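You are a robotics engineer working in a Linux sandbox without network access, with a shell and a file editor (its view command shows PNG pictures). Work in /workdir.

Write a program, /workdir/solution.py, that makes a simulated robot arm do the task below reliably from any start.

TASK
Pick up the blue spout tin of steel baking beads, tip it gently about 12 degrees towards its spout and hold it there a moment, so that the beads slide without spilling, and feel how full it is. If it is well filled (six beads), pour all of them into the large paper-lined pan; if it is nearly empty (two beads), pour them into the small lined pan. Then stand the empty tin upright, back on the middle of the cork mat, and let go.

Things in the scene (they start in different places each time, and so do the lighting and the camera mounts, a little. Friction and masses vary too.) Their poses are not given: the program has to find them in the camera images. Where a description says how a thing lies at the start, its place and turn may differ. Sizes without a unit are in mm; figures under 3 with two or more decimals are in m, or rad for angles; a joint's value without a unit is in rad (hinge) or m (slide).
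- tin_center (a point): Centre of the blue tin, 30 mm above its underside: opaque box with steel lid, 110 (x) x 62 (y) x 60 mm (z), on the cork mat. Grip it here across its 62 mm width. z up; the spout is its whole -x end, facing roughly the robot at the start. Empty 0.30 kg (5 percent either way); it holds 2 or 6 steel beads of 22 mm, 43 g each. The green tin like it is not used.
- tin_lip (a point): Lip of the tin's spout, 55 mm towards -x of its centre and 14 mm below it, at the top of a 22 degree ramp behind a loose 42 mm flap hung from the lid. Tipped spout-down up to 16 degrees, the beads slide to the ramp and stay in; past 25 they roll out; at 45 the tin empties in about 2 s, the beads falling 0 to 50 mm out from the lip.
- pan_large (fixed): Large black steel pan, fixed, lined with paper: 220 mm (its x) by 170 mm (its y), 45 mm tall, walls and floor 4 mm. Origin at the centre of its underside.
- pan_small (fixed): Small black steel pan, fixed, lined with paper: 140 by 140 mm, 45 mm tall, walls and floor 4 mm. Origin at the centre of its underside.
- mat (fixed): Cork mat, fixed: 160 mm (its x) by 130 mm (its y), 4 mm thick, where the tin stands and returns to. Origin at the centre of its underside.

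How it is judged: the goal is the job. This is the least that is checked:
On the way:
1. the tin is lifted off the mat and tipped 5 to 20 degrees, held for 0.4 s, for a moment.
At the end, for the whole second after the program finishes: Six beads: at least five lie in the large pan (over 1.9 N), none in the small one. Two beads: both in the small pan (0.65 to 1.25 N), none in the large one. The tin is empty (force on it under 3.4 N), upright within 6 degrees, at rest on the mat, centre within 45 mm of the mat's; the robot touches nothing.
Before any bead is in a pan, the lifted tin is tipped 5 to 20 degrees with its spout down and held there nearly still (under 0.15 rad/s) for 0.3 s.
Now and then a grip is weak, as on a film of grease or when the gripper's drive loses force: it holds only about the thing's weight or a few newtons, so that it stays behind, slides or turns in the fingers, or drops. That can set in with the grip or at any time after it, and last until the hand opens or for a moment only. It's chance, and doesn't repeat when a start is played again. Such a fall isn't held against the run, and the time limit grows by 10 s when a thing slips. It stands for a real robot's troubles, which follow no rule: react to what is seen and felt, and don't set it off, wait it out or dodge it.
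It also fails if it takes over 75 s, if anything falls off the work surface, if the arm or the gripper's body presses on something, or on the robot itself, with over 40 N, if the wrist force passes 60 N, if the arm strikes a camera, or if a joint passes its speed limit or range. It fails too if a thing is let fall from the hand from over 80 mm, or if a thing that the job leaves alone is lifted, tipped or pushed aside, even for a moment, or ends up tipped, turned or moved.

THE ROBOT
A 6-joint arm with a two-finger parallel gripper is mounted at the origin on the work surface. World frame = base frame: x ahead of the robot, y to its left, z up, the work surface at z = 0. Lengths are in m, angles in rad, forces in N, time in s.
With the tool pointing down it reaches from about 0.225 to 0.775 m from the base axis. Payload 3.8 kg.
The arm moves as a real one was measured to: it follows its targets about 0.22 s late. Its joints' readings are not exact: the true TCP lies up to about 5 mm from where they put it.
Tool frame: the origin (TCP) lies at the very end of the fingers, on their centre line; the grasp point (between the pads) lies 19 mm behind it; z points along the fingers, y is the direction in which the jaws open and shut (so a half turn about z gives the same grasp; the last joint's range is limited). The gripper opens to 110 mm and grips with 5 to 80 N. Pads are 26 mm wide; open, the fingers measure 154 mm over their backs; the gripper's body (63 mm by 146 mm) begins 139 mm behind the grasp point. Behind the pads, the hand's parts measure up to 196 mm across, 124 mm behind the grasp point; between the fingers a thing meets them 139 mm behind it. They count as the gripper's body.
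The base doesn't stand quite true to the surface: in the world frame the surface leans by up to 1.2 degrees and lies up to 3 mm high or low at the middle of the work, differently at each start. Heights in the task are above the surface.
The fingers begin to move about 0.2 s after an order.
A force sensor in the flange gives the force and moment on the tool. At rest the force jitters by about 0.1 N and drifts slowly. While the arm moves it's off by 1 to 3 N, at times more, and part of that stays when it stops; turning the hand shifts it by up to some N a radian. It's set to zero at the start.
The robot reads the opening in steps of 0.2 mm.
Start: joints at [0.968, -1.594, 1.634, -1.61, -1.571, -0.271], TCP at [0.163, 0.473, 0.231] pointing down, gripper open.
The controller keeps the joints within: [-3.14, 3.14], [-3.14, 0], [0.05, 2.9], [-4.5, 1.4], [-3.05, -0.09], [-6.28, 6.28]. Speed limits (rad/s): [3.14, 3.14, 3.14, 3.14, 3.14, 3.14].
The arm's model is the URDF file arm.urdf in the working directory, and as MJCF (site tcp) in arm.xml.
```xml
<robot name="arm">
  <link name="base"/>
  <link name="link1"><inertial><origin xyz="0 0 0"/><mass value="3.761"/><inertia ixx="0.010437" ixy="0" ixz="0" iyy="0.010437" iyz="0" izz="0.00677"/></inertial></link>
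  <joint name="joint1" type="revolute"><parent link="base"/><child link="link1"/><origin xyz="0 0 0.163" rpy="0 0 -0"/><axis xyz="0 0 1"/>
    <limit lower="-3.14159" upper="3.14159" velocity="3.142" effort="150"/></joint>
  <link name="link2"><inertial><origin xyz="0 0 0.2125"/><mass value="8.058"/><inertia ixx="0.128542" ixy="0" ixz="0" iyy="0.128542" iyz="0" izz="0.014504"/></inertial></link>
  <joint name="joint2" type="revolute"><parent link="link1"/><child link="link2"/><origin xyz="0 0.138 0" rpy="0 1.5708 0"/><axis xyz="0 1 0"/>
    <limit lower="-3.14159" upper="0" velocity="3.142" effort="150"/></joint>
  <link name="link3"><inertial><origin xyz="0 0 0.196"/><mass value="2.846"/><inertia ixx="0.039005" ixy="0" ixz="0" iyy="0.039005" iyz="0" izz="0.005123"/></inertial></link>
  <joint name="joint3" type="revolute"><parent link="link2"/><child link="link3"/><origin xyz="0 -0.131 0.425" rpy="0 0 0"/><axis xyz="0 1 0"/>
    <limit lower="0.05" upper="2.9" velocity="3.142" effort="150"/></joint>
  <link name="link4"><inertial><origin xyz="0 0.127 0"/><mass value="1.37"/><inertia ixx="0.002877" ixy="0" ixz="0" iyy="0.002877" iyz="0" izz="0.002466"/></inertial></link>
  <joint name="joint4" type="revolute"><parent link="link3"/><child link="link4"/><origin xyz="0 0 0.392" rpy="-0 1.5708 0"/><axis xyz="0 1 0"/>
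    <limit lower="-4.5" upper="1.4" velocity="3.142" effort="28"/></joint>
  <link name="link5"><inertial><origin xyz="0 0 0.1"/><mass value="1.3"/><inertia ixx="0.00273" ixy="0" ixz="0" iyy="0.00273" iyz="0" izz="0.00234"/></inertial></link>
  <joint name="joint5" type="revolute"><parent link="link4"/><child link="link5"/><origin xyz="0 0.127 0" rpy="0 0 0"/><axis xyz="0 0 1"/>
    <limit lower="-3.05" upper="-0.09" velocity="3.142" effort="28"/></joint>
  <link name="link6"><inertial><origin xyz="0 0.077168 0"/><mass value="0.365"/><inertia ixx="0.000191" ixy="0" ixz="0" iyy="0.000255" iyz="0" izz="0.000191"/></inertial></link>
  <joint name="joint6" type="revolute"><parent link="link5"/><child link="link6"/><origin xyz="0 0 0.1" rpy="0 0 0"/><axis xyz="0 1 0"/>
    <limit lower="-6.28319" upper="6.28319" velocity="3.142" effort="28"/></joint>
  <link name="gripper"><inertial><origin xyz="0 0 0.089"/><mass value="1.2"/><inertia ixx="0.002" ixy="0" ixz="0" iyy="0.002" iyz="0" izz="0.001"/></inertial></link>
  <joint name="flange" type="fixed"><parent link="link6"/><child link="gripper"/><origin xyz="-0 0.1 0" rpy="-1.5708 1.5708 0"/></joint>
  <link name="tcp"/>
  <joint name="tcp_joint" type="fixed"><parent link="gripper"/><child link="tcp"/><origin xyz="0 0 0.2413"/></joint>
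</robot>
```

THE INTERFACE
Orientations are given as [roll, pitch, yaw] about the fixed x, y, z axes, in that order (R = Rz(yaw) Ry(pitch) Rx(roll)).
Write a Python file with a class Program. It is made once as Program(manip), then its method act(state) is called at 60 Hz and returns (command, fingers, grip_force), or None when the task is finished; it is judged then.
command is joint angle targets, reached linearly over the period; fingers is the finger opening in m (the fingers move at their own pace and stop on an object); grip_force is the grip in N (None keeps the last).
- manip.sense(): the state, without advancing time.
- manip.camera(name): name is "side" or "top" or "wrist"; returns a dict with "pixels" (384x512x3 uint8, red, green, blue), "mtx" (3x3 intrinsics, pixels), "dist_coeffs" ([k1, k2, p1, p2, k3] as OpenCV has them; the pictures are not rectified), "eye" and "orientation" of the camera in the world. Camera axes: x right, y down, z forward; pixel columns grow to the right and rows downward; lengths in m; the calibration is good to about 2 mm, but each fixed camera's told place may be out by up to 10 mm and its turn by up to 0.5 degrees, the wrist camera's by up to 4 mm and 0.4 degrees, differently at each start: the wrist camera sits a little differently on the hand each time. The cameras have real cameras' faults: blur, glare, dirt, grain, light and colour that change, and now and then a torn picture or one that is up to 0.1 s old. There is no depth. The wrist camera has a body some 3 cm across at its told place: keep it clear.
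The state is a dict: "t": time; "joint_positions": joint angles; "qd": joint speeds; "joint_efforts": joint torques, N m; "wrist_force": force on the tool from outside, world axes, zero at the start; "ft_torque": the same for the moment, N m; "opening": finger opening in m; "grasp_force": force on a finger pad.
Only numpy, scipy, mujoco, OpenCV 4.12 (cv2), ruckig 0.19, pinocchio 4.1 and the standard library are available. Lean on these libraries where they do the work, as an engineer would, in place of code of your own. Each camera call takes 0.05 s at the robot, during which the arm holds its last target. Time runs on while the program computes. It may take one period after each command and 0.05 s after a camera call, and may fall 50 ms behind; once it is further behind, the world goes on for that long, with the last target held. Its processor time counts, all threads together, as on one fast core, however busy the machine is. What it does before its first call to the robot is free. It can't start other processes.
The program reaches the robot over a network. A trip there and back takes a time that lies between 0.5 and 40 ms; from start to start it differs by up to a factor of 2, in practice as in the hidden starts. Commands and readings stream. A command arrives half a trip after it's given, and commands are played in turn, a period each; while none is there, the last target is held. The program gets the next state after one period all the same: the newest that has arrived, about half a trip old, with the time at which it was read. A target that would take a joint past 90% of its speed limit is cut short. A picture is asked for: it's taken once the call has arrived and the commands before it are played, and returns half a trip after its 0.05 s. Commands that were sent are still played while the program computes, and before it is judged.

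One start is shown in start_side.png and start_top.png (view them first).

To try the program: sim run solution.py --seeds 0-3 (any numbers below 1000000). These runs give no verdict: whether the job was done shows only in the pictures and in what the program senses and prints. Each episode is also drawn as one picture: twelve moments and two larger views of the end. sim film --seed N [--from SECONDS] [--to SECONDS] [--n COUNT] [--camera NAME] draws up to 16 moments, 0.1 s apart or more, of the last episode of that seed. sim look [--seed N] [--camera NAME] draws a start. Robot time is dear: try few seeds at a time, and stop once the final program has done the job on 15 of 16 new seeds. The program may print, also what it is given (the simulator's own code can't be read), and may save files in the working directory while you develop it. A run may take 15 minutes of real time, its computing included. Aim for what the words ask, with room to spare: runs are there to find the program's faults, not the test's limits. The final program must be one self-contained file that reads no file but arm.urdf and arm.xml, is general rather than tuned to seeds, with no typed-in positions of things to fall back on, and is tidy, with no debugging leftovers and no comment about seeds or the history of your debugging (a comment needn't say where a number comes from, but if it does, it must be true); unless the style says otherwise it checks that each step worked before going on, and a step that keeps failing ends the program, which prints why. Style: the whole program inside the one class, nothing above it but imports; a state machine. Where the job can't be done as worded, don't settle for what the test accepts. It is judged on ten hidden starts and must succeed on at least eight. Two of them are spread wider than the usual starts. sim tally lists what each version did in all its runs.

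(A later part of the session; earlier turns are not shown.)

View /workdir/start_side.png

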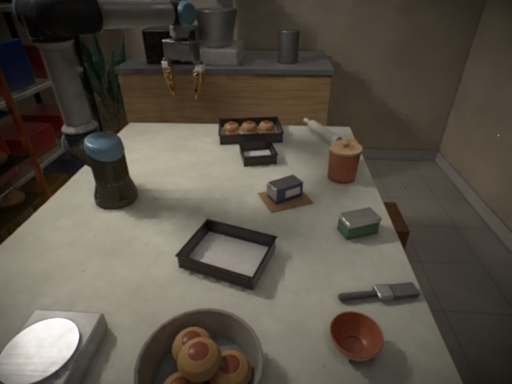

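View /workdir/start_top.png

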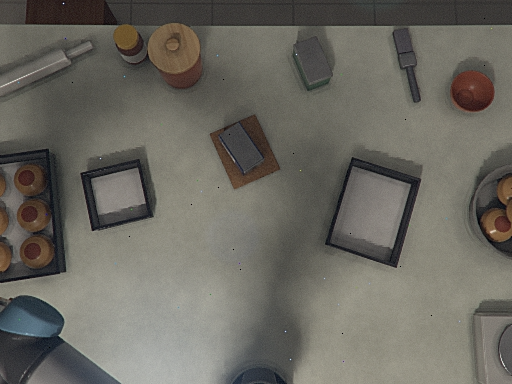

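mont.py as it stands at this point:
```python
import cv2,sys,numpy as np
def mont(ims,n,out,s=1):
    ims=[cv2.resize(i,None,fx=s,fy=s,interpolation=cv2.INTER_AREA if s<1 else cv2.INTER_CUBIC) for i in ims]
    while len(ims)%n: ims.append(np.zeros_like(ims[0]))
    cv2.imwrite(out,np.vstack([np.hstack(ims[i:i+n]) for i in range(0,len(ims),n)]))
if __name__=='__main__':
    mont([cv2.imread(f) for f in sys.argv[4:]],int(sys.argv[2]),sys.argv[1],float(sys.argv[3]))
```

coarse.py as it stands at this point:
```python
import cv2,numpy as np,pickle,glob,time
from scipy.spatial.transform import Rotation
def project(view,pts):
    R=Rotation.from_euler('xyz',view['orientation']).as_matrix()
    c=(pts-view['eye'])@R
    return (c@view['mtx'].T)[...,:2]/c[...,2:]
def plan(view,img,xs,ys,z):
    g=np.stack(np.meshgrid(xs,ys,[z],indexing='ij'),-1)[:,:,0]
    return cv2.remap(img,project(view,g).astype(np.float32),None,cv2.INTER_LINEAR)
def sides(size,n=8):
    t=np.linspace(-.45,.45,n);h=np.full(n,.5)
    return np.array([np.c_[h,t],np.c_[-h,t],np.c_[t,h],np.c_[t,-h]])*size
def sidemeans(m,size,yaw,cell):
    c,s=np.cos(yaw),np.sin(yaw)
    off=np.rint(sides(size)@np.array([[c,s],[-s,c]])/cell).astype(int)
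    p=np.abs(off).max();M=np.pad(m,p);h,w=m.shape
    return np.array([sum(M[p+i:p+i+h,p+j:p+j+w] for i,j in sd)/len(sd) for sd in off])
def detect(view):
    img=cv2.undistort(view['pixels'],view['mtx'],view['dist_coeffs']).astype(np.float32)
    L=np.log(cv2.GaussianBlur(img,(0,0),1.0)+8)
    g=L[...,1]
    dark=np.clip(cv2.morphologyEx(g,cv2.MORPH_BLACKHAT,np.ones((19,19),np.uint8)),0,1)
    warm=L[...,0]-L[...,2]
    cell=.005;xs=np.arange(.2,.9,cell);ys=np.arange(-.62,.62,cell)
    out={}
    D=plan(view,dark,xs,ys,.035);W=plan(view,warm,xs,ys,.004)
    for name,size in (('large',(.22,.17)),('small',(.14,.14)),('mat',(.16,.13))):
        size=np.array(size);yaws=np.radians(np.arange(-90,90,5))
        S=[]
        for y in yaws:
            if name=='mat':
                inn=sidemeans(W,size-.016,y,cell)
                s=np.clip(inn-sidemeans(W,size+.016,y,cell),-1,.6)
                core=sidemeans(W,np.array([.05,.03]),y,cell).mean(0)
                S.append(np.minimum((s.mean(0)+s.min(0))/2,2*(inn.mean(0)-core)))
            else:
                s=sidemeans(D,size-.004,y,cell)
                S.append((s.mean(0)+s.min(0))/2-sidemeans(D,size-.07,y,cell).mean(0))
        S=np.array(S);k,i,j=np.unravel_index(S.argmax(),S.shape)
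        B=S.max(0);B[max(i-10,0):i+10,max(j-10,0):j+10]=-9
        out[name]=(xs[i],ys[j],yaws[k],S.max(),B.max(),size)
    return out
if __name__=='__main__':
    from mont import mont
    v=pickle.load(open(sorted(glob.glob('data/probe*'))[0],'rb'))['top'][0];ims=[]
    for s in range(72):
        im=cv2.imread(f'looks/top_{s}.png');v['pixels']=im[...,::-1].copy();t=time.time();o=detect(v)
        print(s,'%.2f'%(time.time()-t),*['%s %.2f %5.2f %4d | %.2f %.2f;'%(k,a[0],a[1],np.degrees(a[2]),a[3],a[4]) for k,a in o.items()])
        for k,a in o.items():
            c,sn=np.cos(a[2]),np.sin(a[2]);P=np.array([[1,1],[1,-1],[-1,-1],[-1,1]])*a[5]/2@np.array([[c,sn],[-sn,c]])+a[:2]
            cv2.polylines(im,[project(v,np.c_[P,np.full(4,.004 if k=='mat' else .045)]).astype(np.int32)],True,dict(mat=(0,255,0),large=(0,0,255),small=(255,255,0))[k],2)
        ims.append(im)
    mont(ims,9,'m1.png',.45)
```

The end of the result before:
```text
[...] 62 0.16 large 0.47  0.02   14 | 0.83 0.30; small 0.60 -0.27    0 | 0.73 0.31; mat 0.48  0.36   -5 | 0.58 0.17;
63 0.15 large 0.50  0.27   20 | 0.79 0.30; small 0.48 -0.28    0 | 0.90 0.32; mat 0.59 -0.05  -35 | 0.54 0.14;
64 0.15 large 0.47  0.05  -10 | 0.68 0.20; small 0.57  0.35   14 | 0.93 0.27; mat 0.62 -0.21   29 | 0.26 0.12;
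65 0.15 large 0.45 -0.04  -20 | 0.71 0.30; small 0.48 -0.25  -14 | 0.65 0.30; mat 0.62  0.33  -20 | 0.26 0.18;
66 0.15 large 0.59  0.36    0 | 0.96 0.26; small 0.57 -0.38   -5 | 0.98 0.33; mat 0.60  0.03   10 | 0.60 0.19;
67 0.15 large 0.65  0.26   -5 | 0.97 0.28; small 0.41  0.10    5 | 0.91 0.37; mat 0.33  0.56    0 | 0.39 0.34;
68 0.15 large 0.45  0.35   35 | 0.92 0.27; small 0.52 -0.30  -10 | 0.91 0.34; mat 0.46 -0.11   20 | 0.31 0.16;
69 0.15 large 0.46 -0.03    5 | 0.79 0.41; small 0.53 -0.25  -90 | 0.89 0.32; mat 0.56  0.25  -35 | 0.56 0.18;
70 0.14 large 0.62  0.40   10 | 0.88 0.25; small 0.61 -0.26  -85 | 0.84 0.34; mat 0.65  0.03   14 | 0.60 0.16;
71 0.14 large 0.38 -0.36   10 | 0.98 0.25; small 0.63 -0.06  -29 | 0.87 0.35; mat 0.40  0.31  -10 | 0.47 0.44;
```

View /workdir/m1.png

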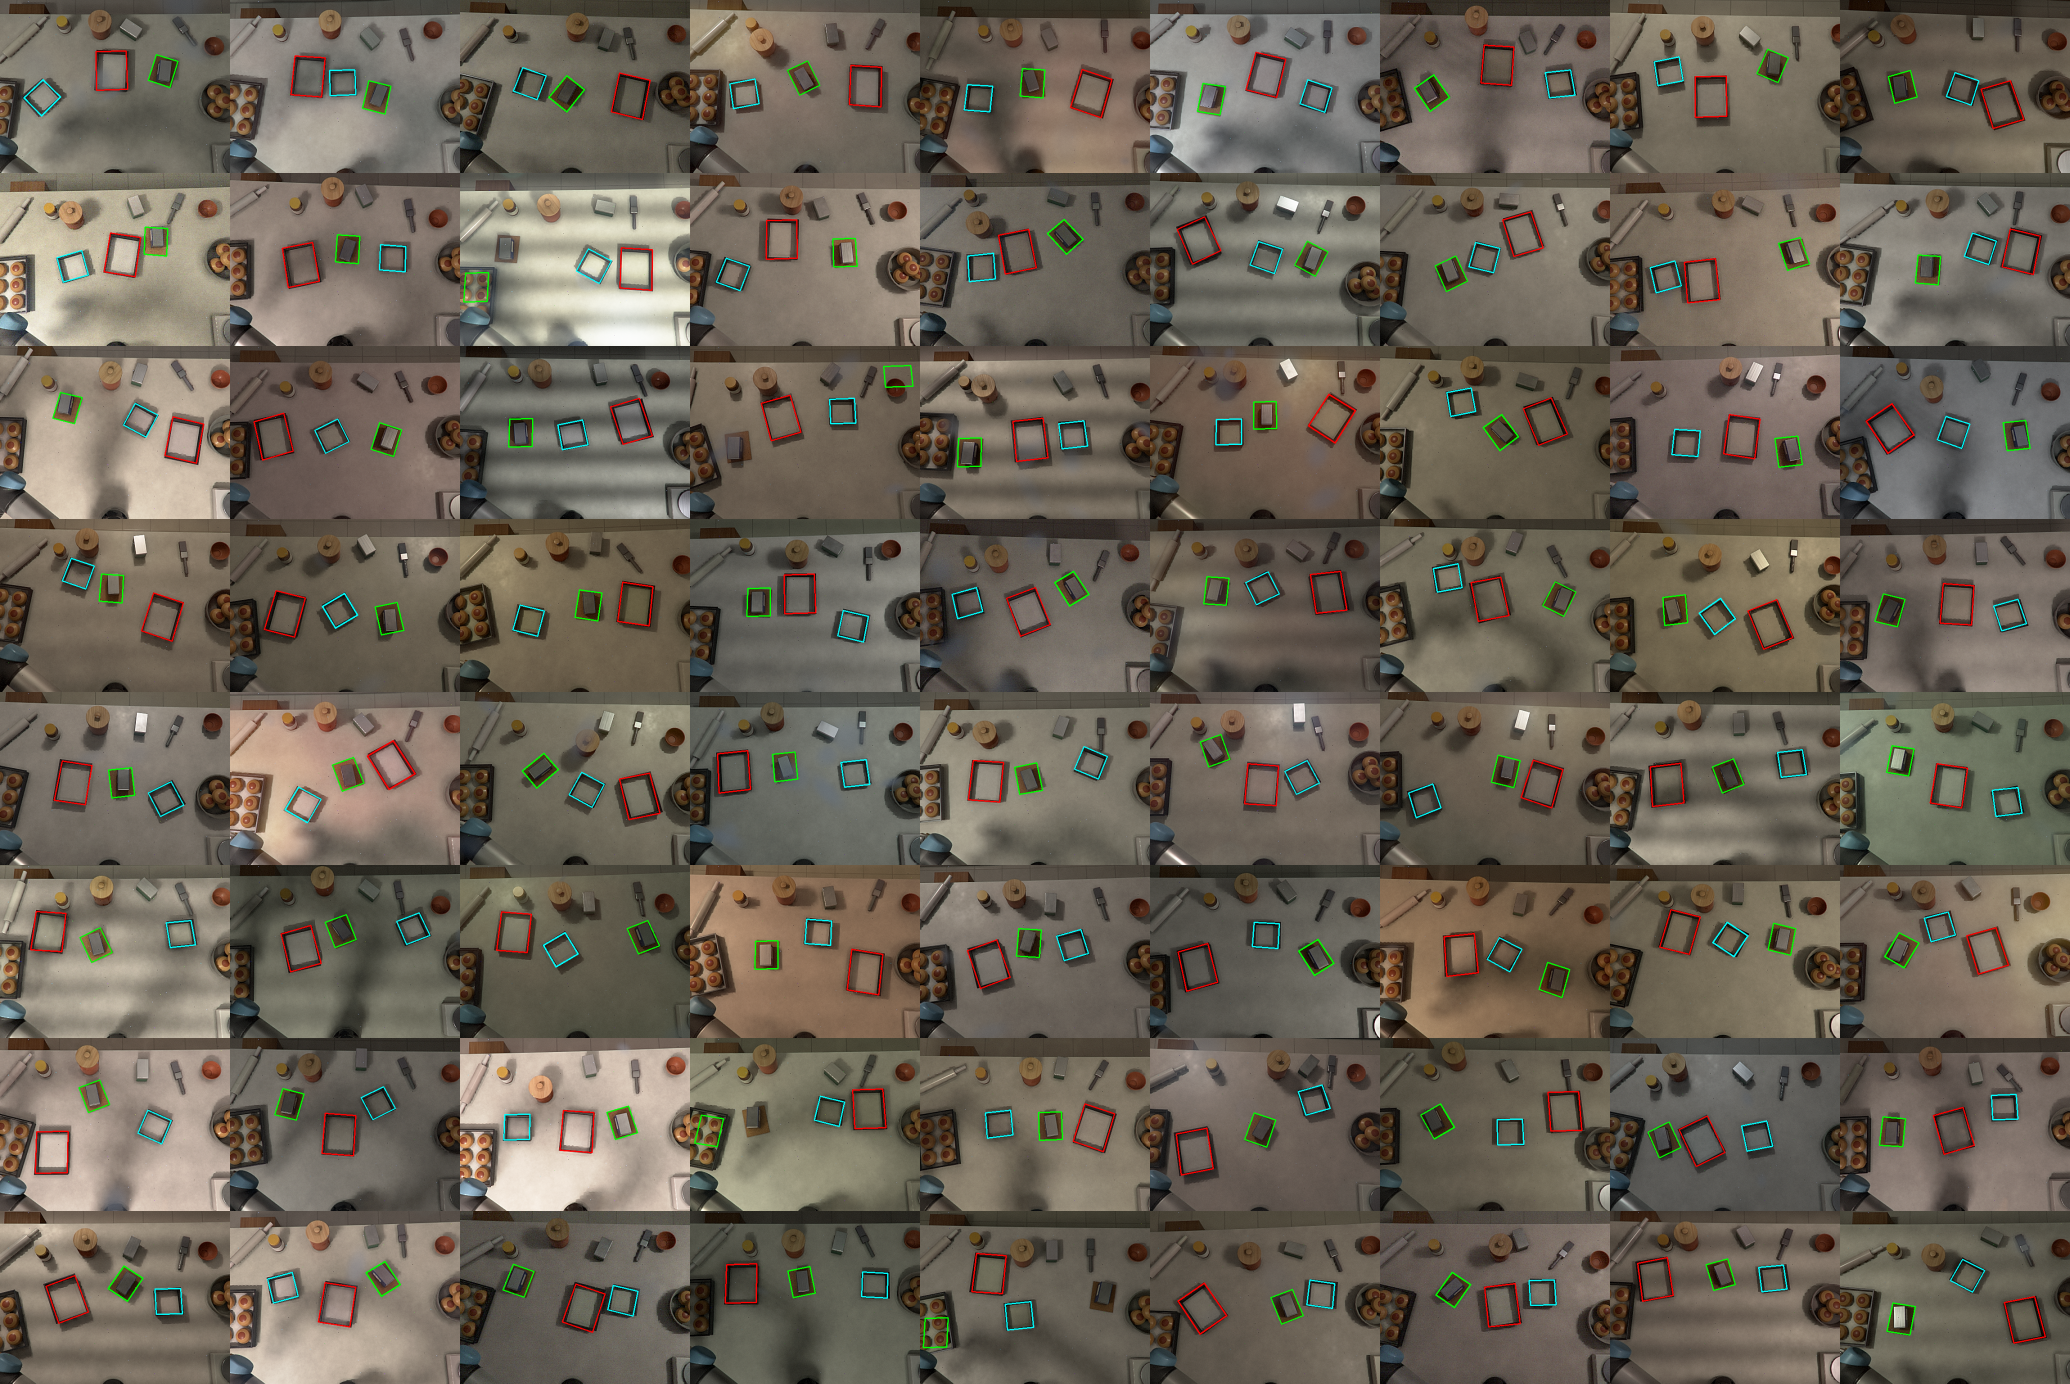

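```bash
cd /workdir; cat > coarse2.py <<'E'
from coarse import *
def sm(maps,size,yaw,cell):
    c,s=np.cos(yaw),np.sin(yaw)
    off=np.rint(sides(size,10)@np.array([[c,s],[-s,c]])/cell).astype(int)
    p=np.abs(off).max();h,w=maps[0].shape
    return np.array([sum(M[p+i:p+i+h,p+j:p+j+w] for i,j in sd)/len(sd) for sd,M in zip(off,[np.pad(m,p) for m in maps])])
def mat(view):
    img=cv2.undistort(view['pixels'],view['mtx'],view['dist_coeffs']).astype(np.float32)
    L=np.log(cv2.GaussianBlur(img,(0,0),1.0)+8)
    warm=L[...,0]-(L[...,2]+L[...,1])/2
    cell=.005;xs=np.arange(.2,.9,cell);ys=np.arange(-.62,.62,cell)
    W=plan(view,warm,xs,ys,.004);gx,gy=np.gradient(W)
    size=np.array((.16,.13));yaws=np.radians(np.arange(-90,90,5));S=[]
    for y in yaws:
        c,s=np.float32(np.cos(y)),np.float32(np.sin(y));u=c*gx+s*gy;v=c*gy-s*gx
        maps=[np.clip((a-1.5*abs(b))/.04,0,1) for a,b in((-u,v),(u,v),(-v,u),(v,u))]
        S.append(sm(maps,size,y,cell).mean(0))
    S=np.array(S);k,i,j=np.unravel_index(S.argmax(),S.shape)
    B=S.max(0);B[max(i-14,0):i+14,max(j-14,0):j+14]=-9
    return (xs[i],ys[j],yaws[k],S.max(),B.max(),size)
if __name__=='__main__':
    v=pickle.load(open(sorted(glob.glob('data/probe*'))[0],'rb'))['top'][0]
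    for s in range(72):
        im=cv2.imread(f'looks/top_{s}.png');v['pixels']=im[...,::-1].copy();o=detect(v)['mat'];t=time.time();a=mat(v)
        print(s,'%.2f'%(time.time()-t),'%.2f %5.2f %4d | %.2f %.2f'%(a[0],a[1],np.degrees(a[2]),a[3],a[4]),'DIFF' if np.hypot(a[0]-o[0],a[1]-o[1])>.02 else '',end='\n' if s%3==2 else '   ')
E
python3 coarse2.py
cat > probe2.py <<'E'
import numpy as np, pickle, time, sys, cv2, mujoco
from scipy.spatial.transform import Rotation
E
sed -n '/^def project/,/^if __name__/p' coarse.py | head -n -1 >> probe2.py; sed -n '/^def sm/,/^if __name__/p' coarse2.py | head -n -1 >> probe2.py
cat >> probe2.py <<'E'
class Program:
    def __init__(s,m):
        s.m=m; s.M=mujoco.MjModel.from_xml_path('arm.xml'); s.D=mujoco.MjData(s.M); s.g=s.run()
    def fk(s,q):
        s.D.qpos[:]=q;mujoco.mj_kinematics(s.M,s.D);mujoco.mj_comPos(s.M,s.D);return s.D.site_xpos[0].copy(),s.D.site_xmat[0].reshape(3,3).copy()
    def ik(s,p,R,q):
        J=np.zeros((6,6))
        for _ in range(100):
            a,B=s.fk(q);e=np.r_[p-a,Rotation.from_matrix(R@B.T).as_rotvec()]
            if abs(e).max()<1e-5:break
            mujoco.mj_jacSite(s.M,s.D,J[:3],J[3:],0);d=np.linalg.solve(J.T@J+1e-5*np.eye(6),J.T@e);q=q+d*min(1,.2/abs(d).max())
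        return q
    def go(s,p,yaw,T):
        R=Rotation.from_euler('ZY',[yaw,np.pi]).as_matrix();q1=s.ik(p,R,s.q);q0=s.q
        for u in np.linspace(0,1,int(T*60)):
            s.q=q0+(q1-q0)*(10*u**3-15*u**4+6*u**5);yield
        for _ in range(30):yield
    def run(s):
        s.q=s.st['joint_positions'];d={c:s.m.camera(c) for c in('top','side')}
        o=detect(d['top']);o['mat']=mat(d['top']);d['o']=o
        for k in sorted(o,key=lambda k:-o[k][1]):
            a=o[k];yaw=np.arctan2(a[1],a[0])*.5
            yield from s.go(np.array([a[0]-.03*np.cos(yaw),a[1]-.03*np.sin(yaw),.17]),yaw,1.3)
            d[k]=[s.m.camera('wrist') for _ in range(2)]
        pickle.dump(d,open('/workdir/data/w_%.3f_%.3f.pkl'%o['mat'][:2],'wb'))
    def act(s,st):
        s.st=st
        try: next(s.g)
        except StopIteration: return None
        return s.q,.11,None
E
sim run probe2.py --seeds 0-5; python3 -c "
import pickle,glob
from mont import mont
ims=[]
for f in sorted(glob.glob('data/w_*')):
    d=pickle.load(open(f,'rb'));ims+=[d[k][0]['pixels'][...,::-1] for k in('mat','small','large')]
mont(ims,3,'m1.png',1)"
```

View /workdir/m1.png

```text
0 0.04 0.60 -0.27  -20 | 0.98 0.39    1 0.04 0.45 -0.16  -14 | 0.90 0.41    2 0.03 0.48  0.06  -45 | 0.92 0.48 
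3 0.05 0.56  0.02   25 | 0.97 0.68    4 0.04 0.53  0.02    5 | 0.88 0.52    5 0.04 0.44  0.31  -10 | 0.88 0.55 
6 0.04 0.48  0.37   40 | 0.82 0.40    7 0.04 0.63 -0.26  -25 | 0.91 0.49    8 0.04 0.52  0.31   14 | 0.98 0.68 
9 0.04 0.61 -0.23   -5 | 0.85 0.48    10 0.04 0.57 -0.01   -5 | 0.98 0.37    11 0.04 0.58  0.40   -5 | 0.98 0.45 DIFF
12 0.05 0.55 -0.21    5 | 1.00 0.51    13 0.05 0.64 -0.17   40 | 1.00 0.45    14 0.04 0.51 -0.25  -29 | 0.94 0.46 
15 0.04 0.44  0.26   25 | 0.88 0.48    16 0.04 0.54 -0.38   10 | 0.99 0.48    17 0.04 0.46  0.16   -5 | 0.87 0.39 
18 0.04 0.67  0.28  -14 | 0.72 0.38    19 0.04 0.46 -0.23  -20 | 0.90 0.52    20 0.04 0.52  0.32   -5 | 1.00 0.42 
21 0.04 0.44  0.39   10 | 0.83 0.67 DIFF   22 0.04 0.41  0.37   -5 | 0.99 0.53    23 0.04 0.61  0.01    0 | 0.97 0.73 
24 0.04 0.51 -0.02   35 | 1.00 0.54    25 0.04 0.40 -0.34   10 | 0.94 0.43    26 0.04 0.49 -0.34    0 | 0.92 0.52 
27 0.04 0.62  0.02   -5 | 0.85 0.61    28 0.04 0.43 -0.24   10 | 0.97 0.42    29 0.04 0.51 -0.07   -5 | 0.89 0.61 
30 0.04 0.53  0.27   -5 | 0.98 0.44    31 0.04 0.61 -0.20   35 | 0.95 0.48    32 0.04 0.60  0.29   -5 | 0.97 0.68 
33 0.04 0.54 -0.36  -29 | 0.85 0.38    34 0.04 0.50  0.29    5 | 0.99 0.49    35 0.04 0.49  0.37  -14 | 0.97 0.47 
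36 0.04 0.49 -0.03   10 | 0.83 0.46    37 0.04 0.54 -0.01   20 | 0.96 0.64    38 0.03 0.56  0.21  -50 | 0.99 0.60 
39 0.04 0.58  0.12    5 | 0.81 0.36    40 0.04 0.51  0.05   10 | 0.96 0.51    41 0.03 0.68  0.30   25 | 0.87 0.39 
42 0.04 0.55 -0.05  -14 | 0.83 0.50    43 0.04 0.53 -0.01   25 | 0.98 0.36    44 0.03 0.62  0.32  -10 | 1.00 0.41 
45 0.04 0.55  0.11   25 | 1.00 0.35    46 0.04 0.63  0.03   25 | 0.91 0.40    47 0.04 0.59 -0.38   25 | 0.89 0.70 
48 0.05 0.50  0.23   -5 | 1.00 0.50    49 0.04 0.56  0.04   -5 | 0.92 0.37    50 0.04 0.47 -0.28   35 | 0.94 0.39 
51 0.04 0.34 -0.31  -20 | 0.93 0.53    52 0.04 0.58 -0.32  -14 | 1.00 0.47    53 0.04 0.53  0.31  -29 | 0.90 0.73 
54 0.04 0.68  0.13   20 | 0.96 0.42    55 0.05 0.64  0.33  -14 | 1.00 0.38    56 0.04 0.52 -0.25   14 | 1.00 0.48 
57 0.04 0.54  0.29   10 | 0.82 0.39 DIFF   58 0.04 0.50 -0.08   -5 | 1.00 0.44    59 0.04 0.48  0.04  -20 | 0.92 0.42 
60 0.04 0.54  0.34   29 | 0.85 0.42    61 0.04 0.43  0.35   29 | 0.85 0.36    62 0.04 0.47  0.36   -5 | 1.00 0.38 
63 0.04 0.59 -0.05  -35 | 0.97 0.37    64 0.04 0.62 -0.21   29 | 0.85 0.35    65 0.04 0.62  0.32  -20 | 0.77 0.38 
66 0.04 0.60  0.03   14 | 0.95 0.43    67 0.04 0.51 -0.38  -10 | 0.85 0.47 DIFF   68 0.04 0.46 -0.11   20 | 0.94 0.49 
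69 0.04 0.56  0.25  -35 | 0.95 0.52    70 0.04 0.65  0.03   14 | 1.00 0.46    71 0.04 0.40  0.32  -10 | 0.98 0.69 
seed 0: ran (7.56 s, 0.12 s of it while the program computed)
  peaks (forces smoothed over 0.04 s; joint_speed as a share of its limit): {'wrist_N': 1.91, 'joint_speed': 0.31}
seed 1: ran (7.59 s, 0.16 s of it while the program computed)
  peaks (forces smoothed over 0.04 s; joint_speed as a share of its limit): {'wrist_N': 2.34, 'joint_speed': 0.36}
seed 2: ran (7.5 s, 0.12 s of it while the program computed)
  peaks (forces smoothed over 0.04 s; joint_speed as a share of its limit): {'wrist_N': 2.08, 'joint_speed': 0.34}
seed 3: ran (7.55 s, 0.12 s of it while the program computed)
  peaks (forces smoothed over 0.04 s; joint_speed as a share of its limit): {'wrist_N': 1.66, 'joint_speed': 0.27}
seed 4: ran (7.52 s, 0.15 s of it while the program computed)
  peaks (forces smoothed over 0.04 s; joint_speed as a share of its limit): {'wrist_N': 1.56, 'joint_speed': 0.27}
seed 5: ran (7.55 s, 0.12 s of it while the program computed)
  peaks (forces smoothed over 0.04 s; joint_speed as a share of its limit): {'wrist_N': 1.58, 'joint_speed': 0.28}
seed 0 drawn, picture: /workdir/pics/film_8_0.png
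seed 1 drawn, picture: /workdir/pics/film_8_1.png
seed 2 drawn, picture: /workdir/pics/film_8_2.png
seed 3 drawn, picture: /workdir/pics/film_8_3.png
seed 4 drawn, picture: /workdir/pics/film_8_4.png
seed 5 drawn, picture: /workdir/pics/film_8_5.png
6 run
```

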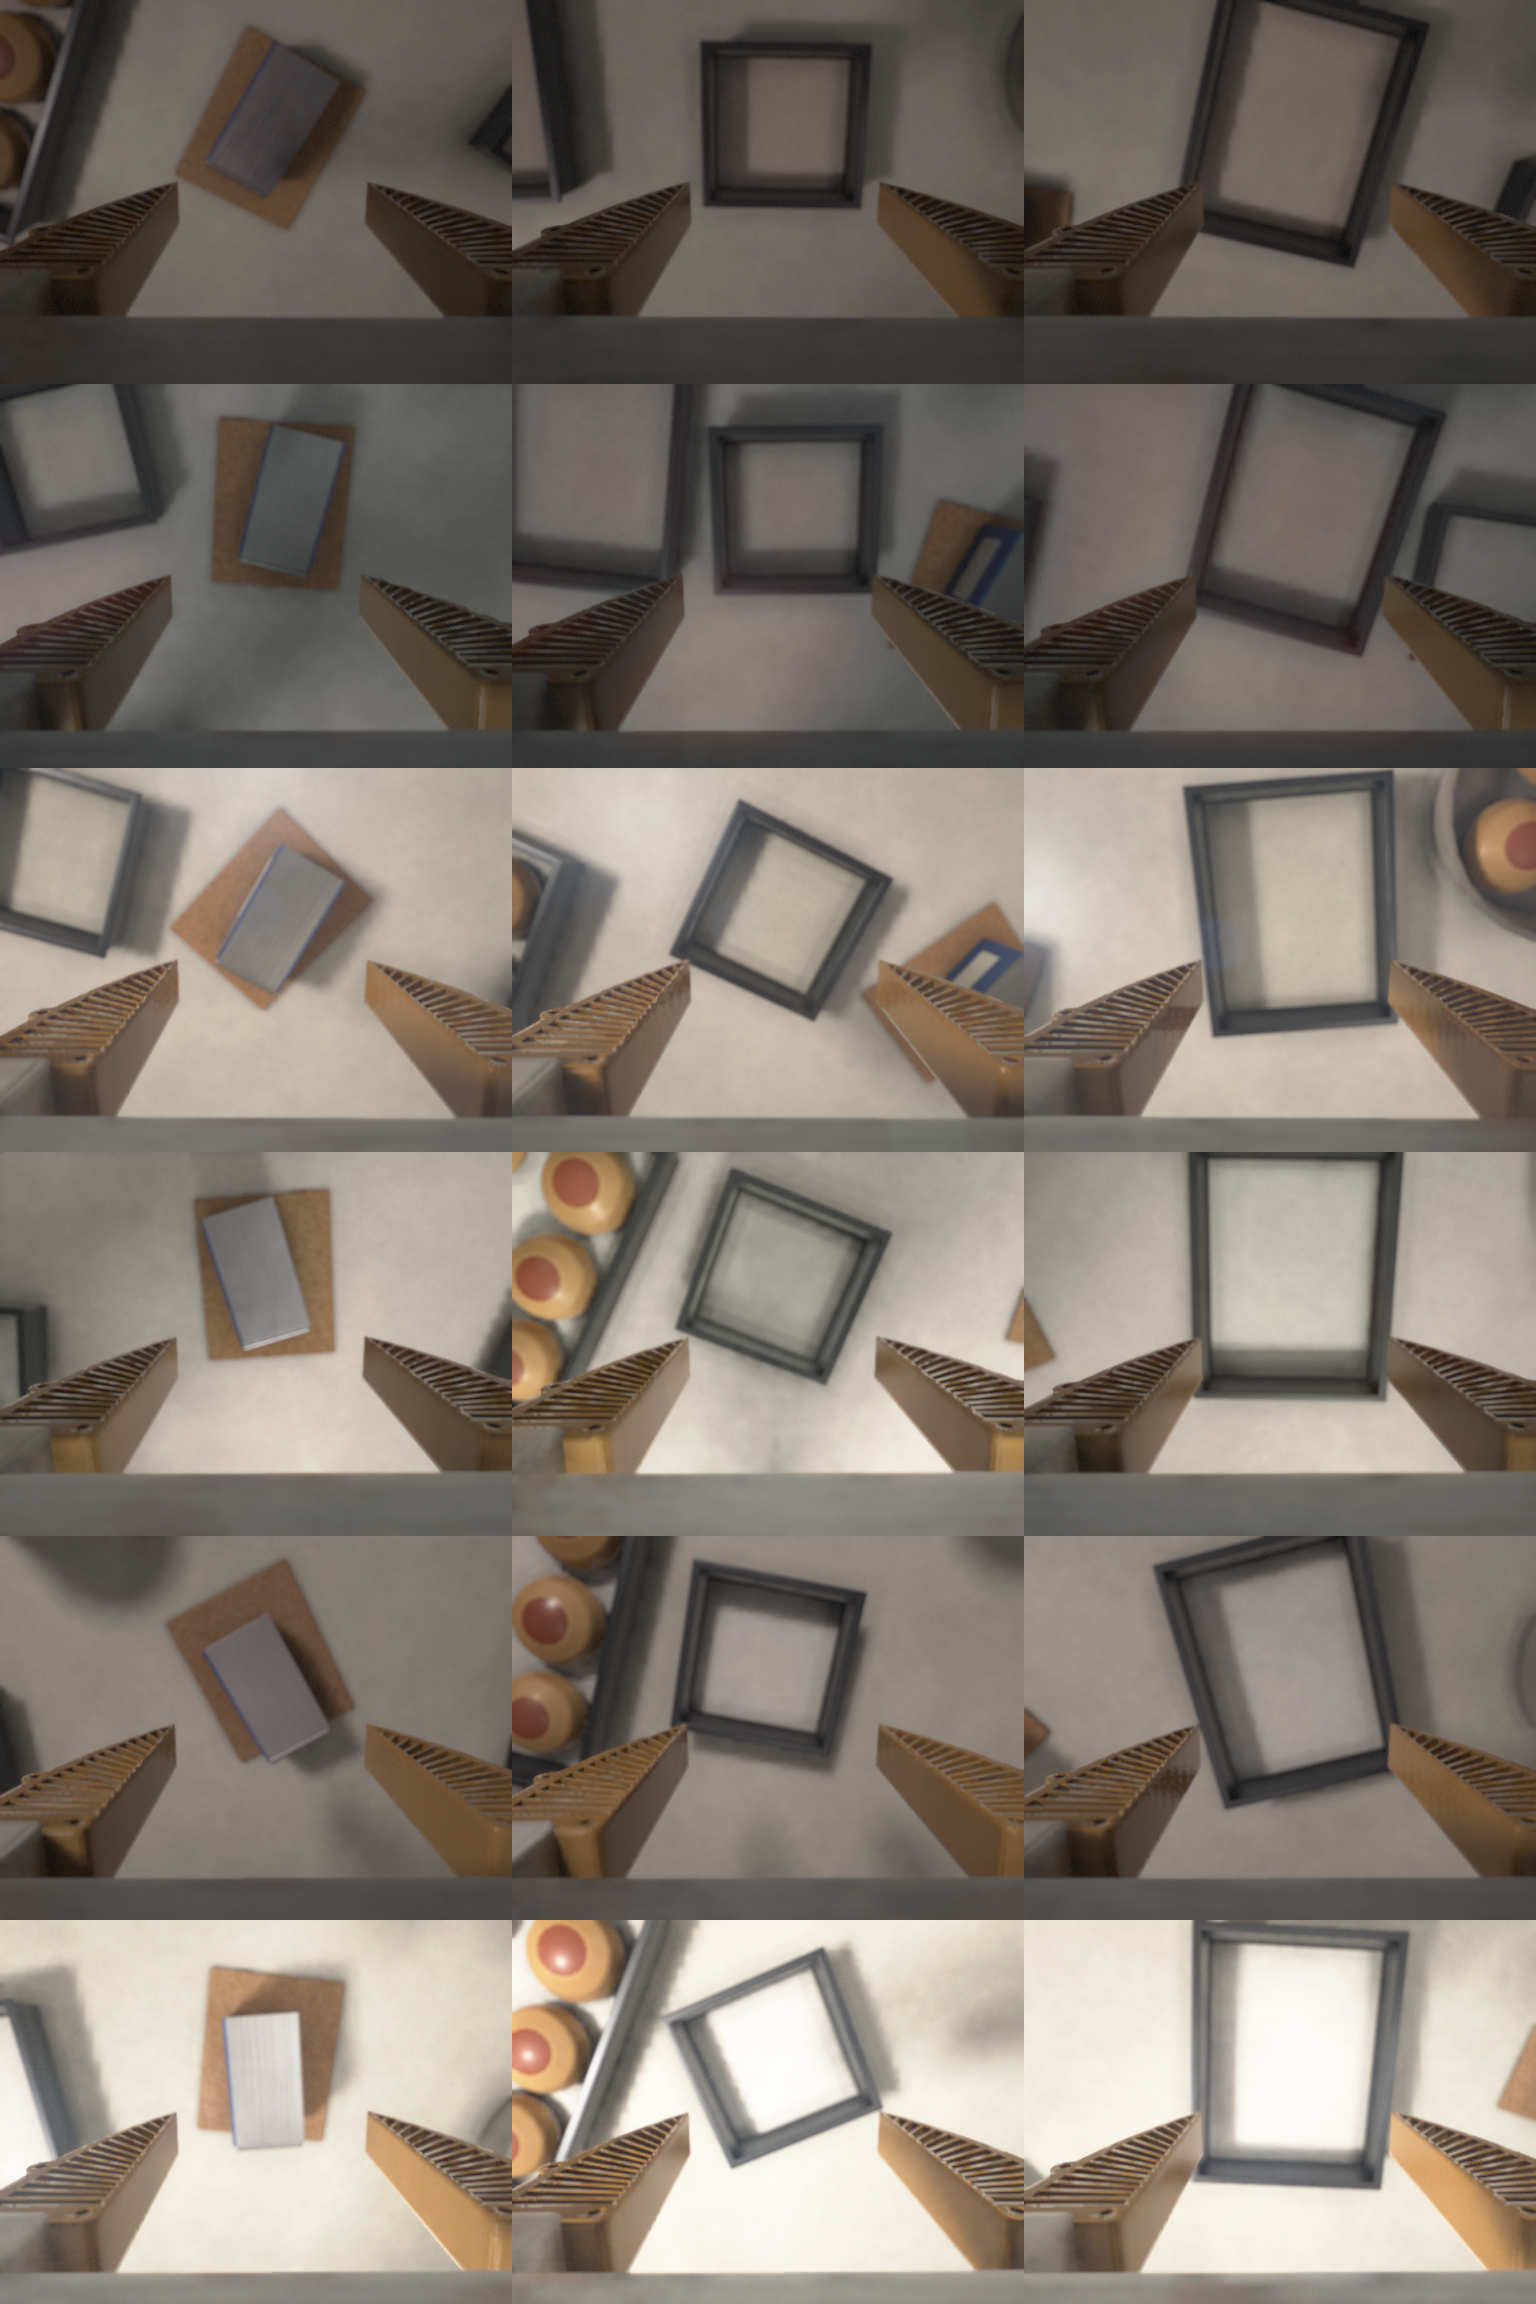

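```bash
cd /workdir; cat > clut.py <<'E'
from coarse2 import *
from mont import mont
import scipy;print(scipy.__version__)
from scipy.optimize import least_squares
D=pickle.load(open(sorted(glob.glob('data/probe*'))[0],'rb'))
v=D['top'][0];sd=D['side'][0]
for nm,a,b in(('knob',(222,42),(354,160)),('lid',(222,47),(354,167)),('green',(291,63),(356,211)),('tin',(367,156),(274,243))):
    print(nm,least_squares(lambda p:np.r_[project(v,p)-a,project(sd,p)-b],[.6,0,0]).x)
ims=[]
for s in [3,4,9,11,13,18,21,22,23,27,37,38,42,48,56,59]:
    im=cv2.imread(f'looks/top_{s}.png');v['pixels']=im[...,::-1].copy()
    L=np.log(cv2.GaussianBlur(cv2.medianBlur(v['pixels'],3).astype(np.float32),(0,0),1.5)+8)
    ch=L-L.mean(2,keepdims=True)
    g=np.sqrt(sum((x**2).sum(2) for x in np.gradient(ch,axis=(0,1))))
    m=cv2.morphologyEx((g>.018).astype(np.uint8),cv2.MORPH_OPEN,np.ones((2,2),np.uint8))
    im[m>0]=(255,0,255);ims.append(im)
mont(ims,4,'m1.png',1)
E
python3 clut.py
```

View /workdir/m1.png

```text
1.16.1
knob [0.85570938 0.08134965 0.12561489]
lid [0.85757209 0.08341823 0.09713215]
green [ 0.83803287 -0.09170976  0.03594175]
tin [ 0.58445069 -0.27056898  0.0546049 ]
```

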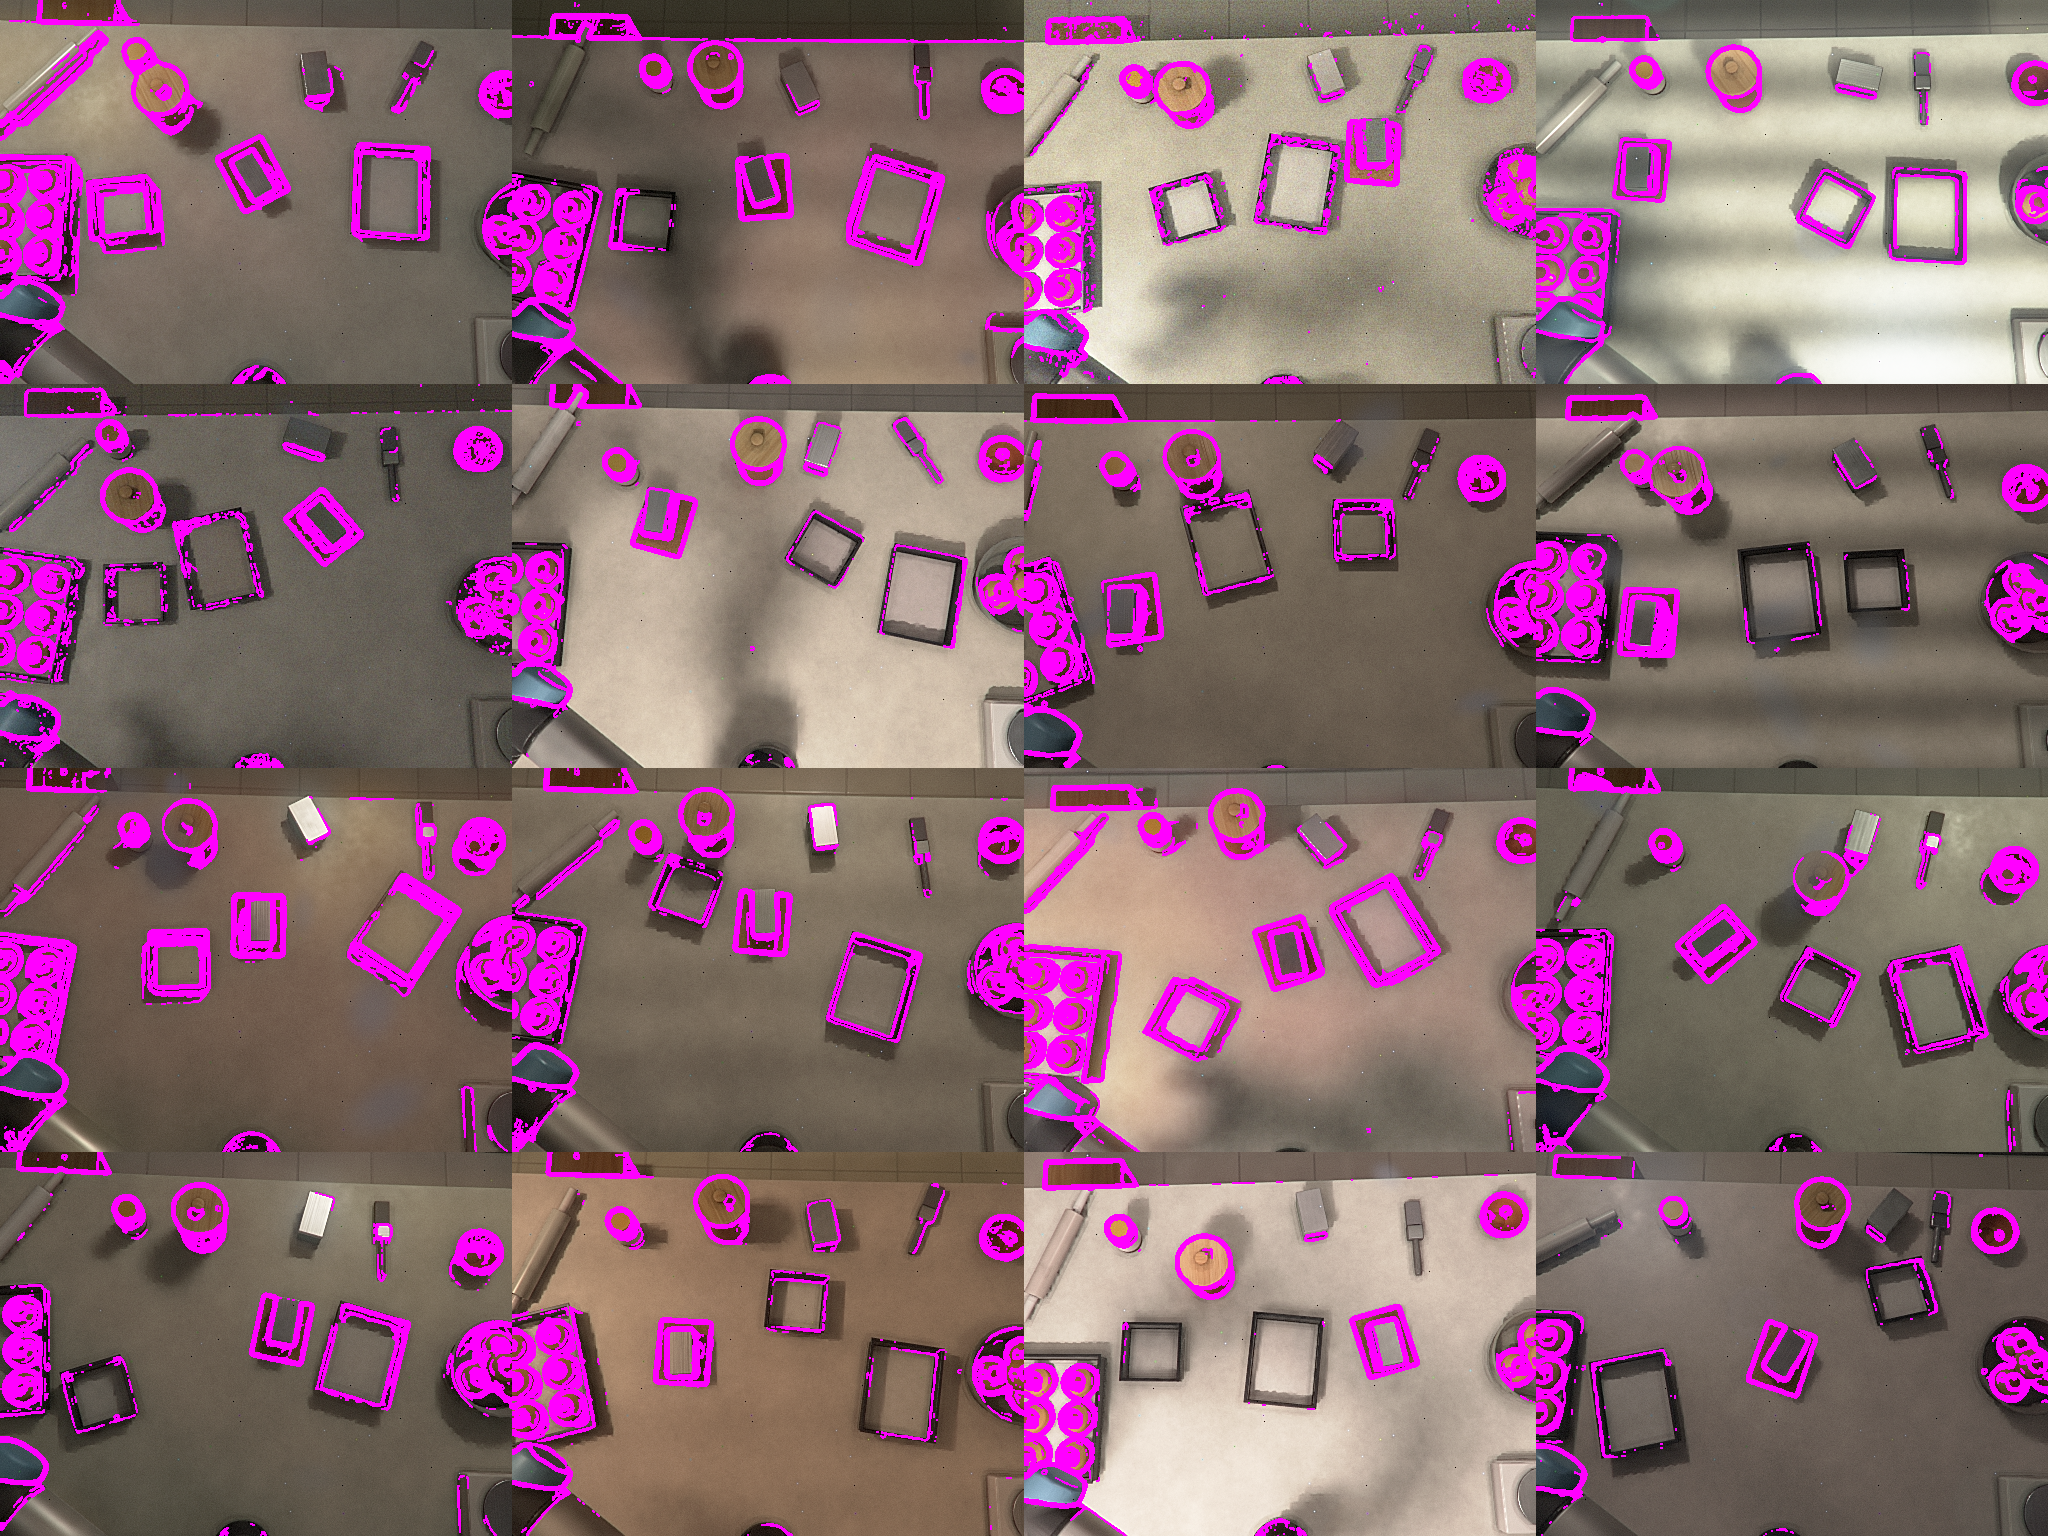

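```bash
cd /workdir; cat > fine.py <<'E'
from coarse2 import *
from mont import mont
from scipy.optimize import differential_evolution as de
np.set_printoptions(precision=4,suppress=True,linewidth=160)
def feat(v,name,s=1.2):
    L=np.log(cv2.GaussianBlur(cv2.undistort(v['pixels'],v['mtx'],v['dist_coeffs']).astype(np.float32),(0,0),s)+8)
    return L[...,0]-(L[...,2]+L[...,1])/2 if name=='mat' else -L.mean(2)
def pts(X,size):
    R=Rotation.from_euler('z',X[:,3]).as_matrix();p=sides(np.ones(2),12).reshape(-1,2)[None]*size.reshape(-1,1,2)
    return np.concatenate([p,0*p[...,:1]],-1)@R.transpose(0,2,1)+X[:,None,:3]
def samp(v,F,P): return cv2.remap(F,project(v,P).astype(np.float32),None,cv2.INTER_LINEAR,borderMode=cv2.BORDER_REPLICATE)
for f in sorted(glob.glob('data/w_*')):
    d=pickle.load(open(f,'rb'))
    for k in('mat','small','large'):
        a=d['o'][k];z=.004 if k=='mat' else .045;r=[]
        for v in (d[k][0],d['top']):
            F=feat(v,k,1.0 if v is not d['top'] else .5)
            def cost(X):
                X=X.T;Y=np.c_[X[:,:2],0*X[:,0]+z,X[:,2]];s=a[5]+X[:,3:5]
                return -np.tanh((samp(v,F,pts(Y,s-.003))-samp(v,F,pts(Y,s+.003)))*2).mean(1)
            t=time.time();o=de(cost,[(a[0]-.03,a[0]+.03),(a[1]-.03,a[1]+.03),(a[2]-.15,a[2]+.15),(-.01,.02),(-.01,.02)],vectorized=True,updating='deferred',polish=False,popsize=30,maxiter=100,tol=.003,rng=0,recombination=.9)
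            r+=[o.x,'%.2f %.2fs'%(o.fun,time.time()-t)]
        print(k[:3],*r)
E
python3 fine.py
```

```text
mat [ 0.4391  0.2848 -0.1862  0.0002 -0.001 ] -0.31 0.06s [ 0.4354  0.2878 -0.1966 -0.0005 -0.001 ] -0.32 0.06s
sma [ 0.4435 -0.2932 -0.2982  0.004   0.0038] -0.68 0.05s [ 0.4387 -0.2842 -0.3053  0.0063  0.0064] -0.86 0.05s
lar [ 0.5634 -0.0178 -0.2584 -0.0069  0.0058] -0.51 0.08s [ 0.5643 -0.0153 -0.2623  0.0063  0.0061] -0.86 0.05s
mat [ 0.449  -0.1828 -0.2345 -0.0007 -0.0013] -0.36 0.05s [ 0.4452 -0.167  -0.228  -0.0019 -0.0015] -0.43 0.05s
sma [0.5303 0.0032 0.0343 0.0076 0.0082] -0.48 0.05s [0.5238 0.0182 0.03   0.0075 0.0066] -0.86 0.05s
lar [ 0.5708  0.1955 -0.0984  0.0077  0.0078] -0.41 0.05s [ 0.5642  0.2094 -0.0982  0.006   0.0068] -0.84 0.05s
mat [ 0.4698  0.032  -0.7084 -0.0026 -0.0023] -0.27 0.04s [ 0.4822  0.0392 -0.7045 -0.0013 -0.0012] -0.54 0.05s
sma [ 0.518   0.2352 -0.2425  0.0075  0.0081] -0.65 0.05s [ 0.5302  0.2427 -0.2362  0.0085  0.0055] -0.81 0.05s
lar [ 0.4547 -0.3247 -0.2217  0.0035  0.0045] -0.62 0.06s [ 0.4694 -0.3176 -0.2211  0.0058  0.0094] -0.90 0.05s
mat [ 0.5391  0.0169  0.094  -0.0026 -0.003 ] -0.34 0.05s [ 0.5314  0.0208  0.0792 -0.0023 -0.0015] -0.48 0.05s
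sma [ 0.4449  0.3128 -0.0584  0.0068  0.0071] -0.67 0.05s [ 0.4385  0.3153 -0.0656  0.0055  0.0053] -0.92 0.05s
lar [ 0.482  -0.3121 -0.3013  0.0169  0.0077] -0.45 0.05s [ 0.4721 -0.2991 -0.3047  0.0082  0.0188] -0.68 0.06s
mat [ 0.5459  0.0265  0.4995 -0.0022 -0.002 ] -0.30 0.06s [ 0.5468  0.0232  0.4967 -0.0004 -0.0007] -0.53 0.06s
sma [ 0.4476  0.3515 -1.4189  0.008   0.008 ] -0.52 0.06s [ 0.4466  0.3438 -1.4159  0.0161  0.0055] -0.54 0.07s
lar [ 0.4994 -0.3183 -0.0412  0.0062  0.0068] -0.45 0.07s [ 0.5027 -0.3201 -0.0401  0.0082  0.0114] -0.81 0.06s
mat [ 0.5967 -0.293  -0.3294 -0.0012 -0.0016] -0.27 0.06s [ 0.6054 -0.2892 -0.3353 -0.002  -0.0015] -0.40 0.05s
sma [ 0.4473  0.3782 -0.8289  0.0093  0.0104] -0.55 0.05s [ 0.4558  0.3841 -0.8348  0.0065  0.0173] -0.55 0.08s
lar [ 0.5915  0.0006 -0.0406  0.0103  0.0097] -0.49 0.06s [ 0.6014  0.0057 -0.0544  0.0108  0.0083] -0.71 0.05s
```

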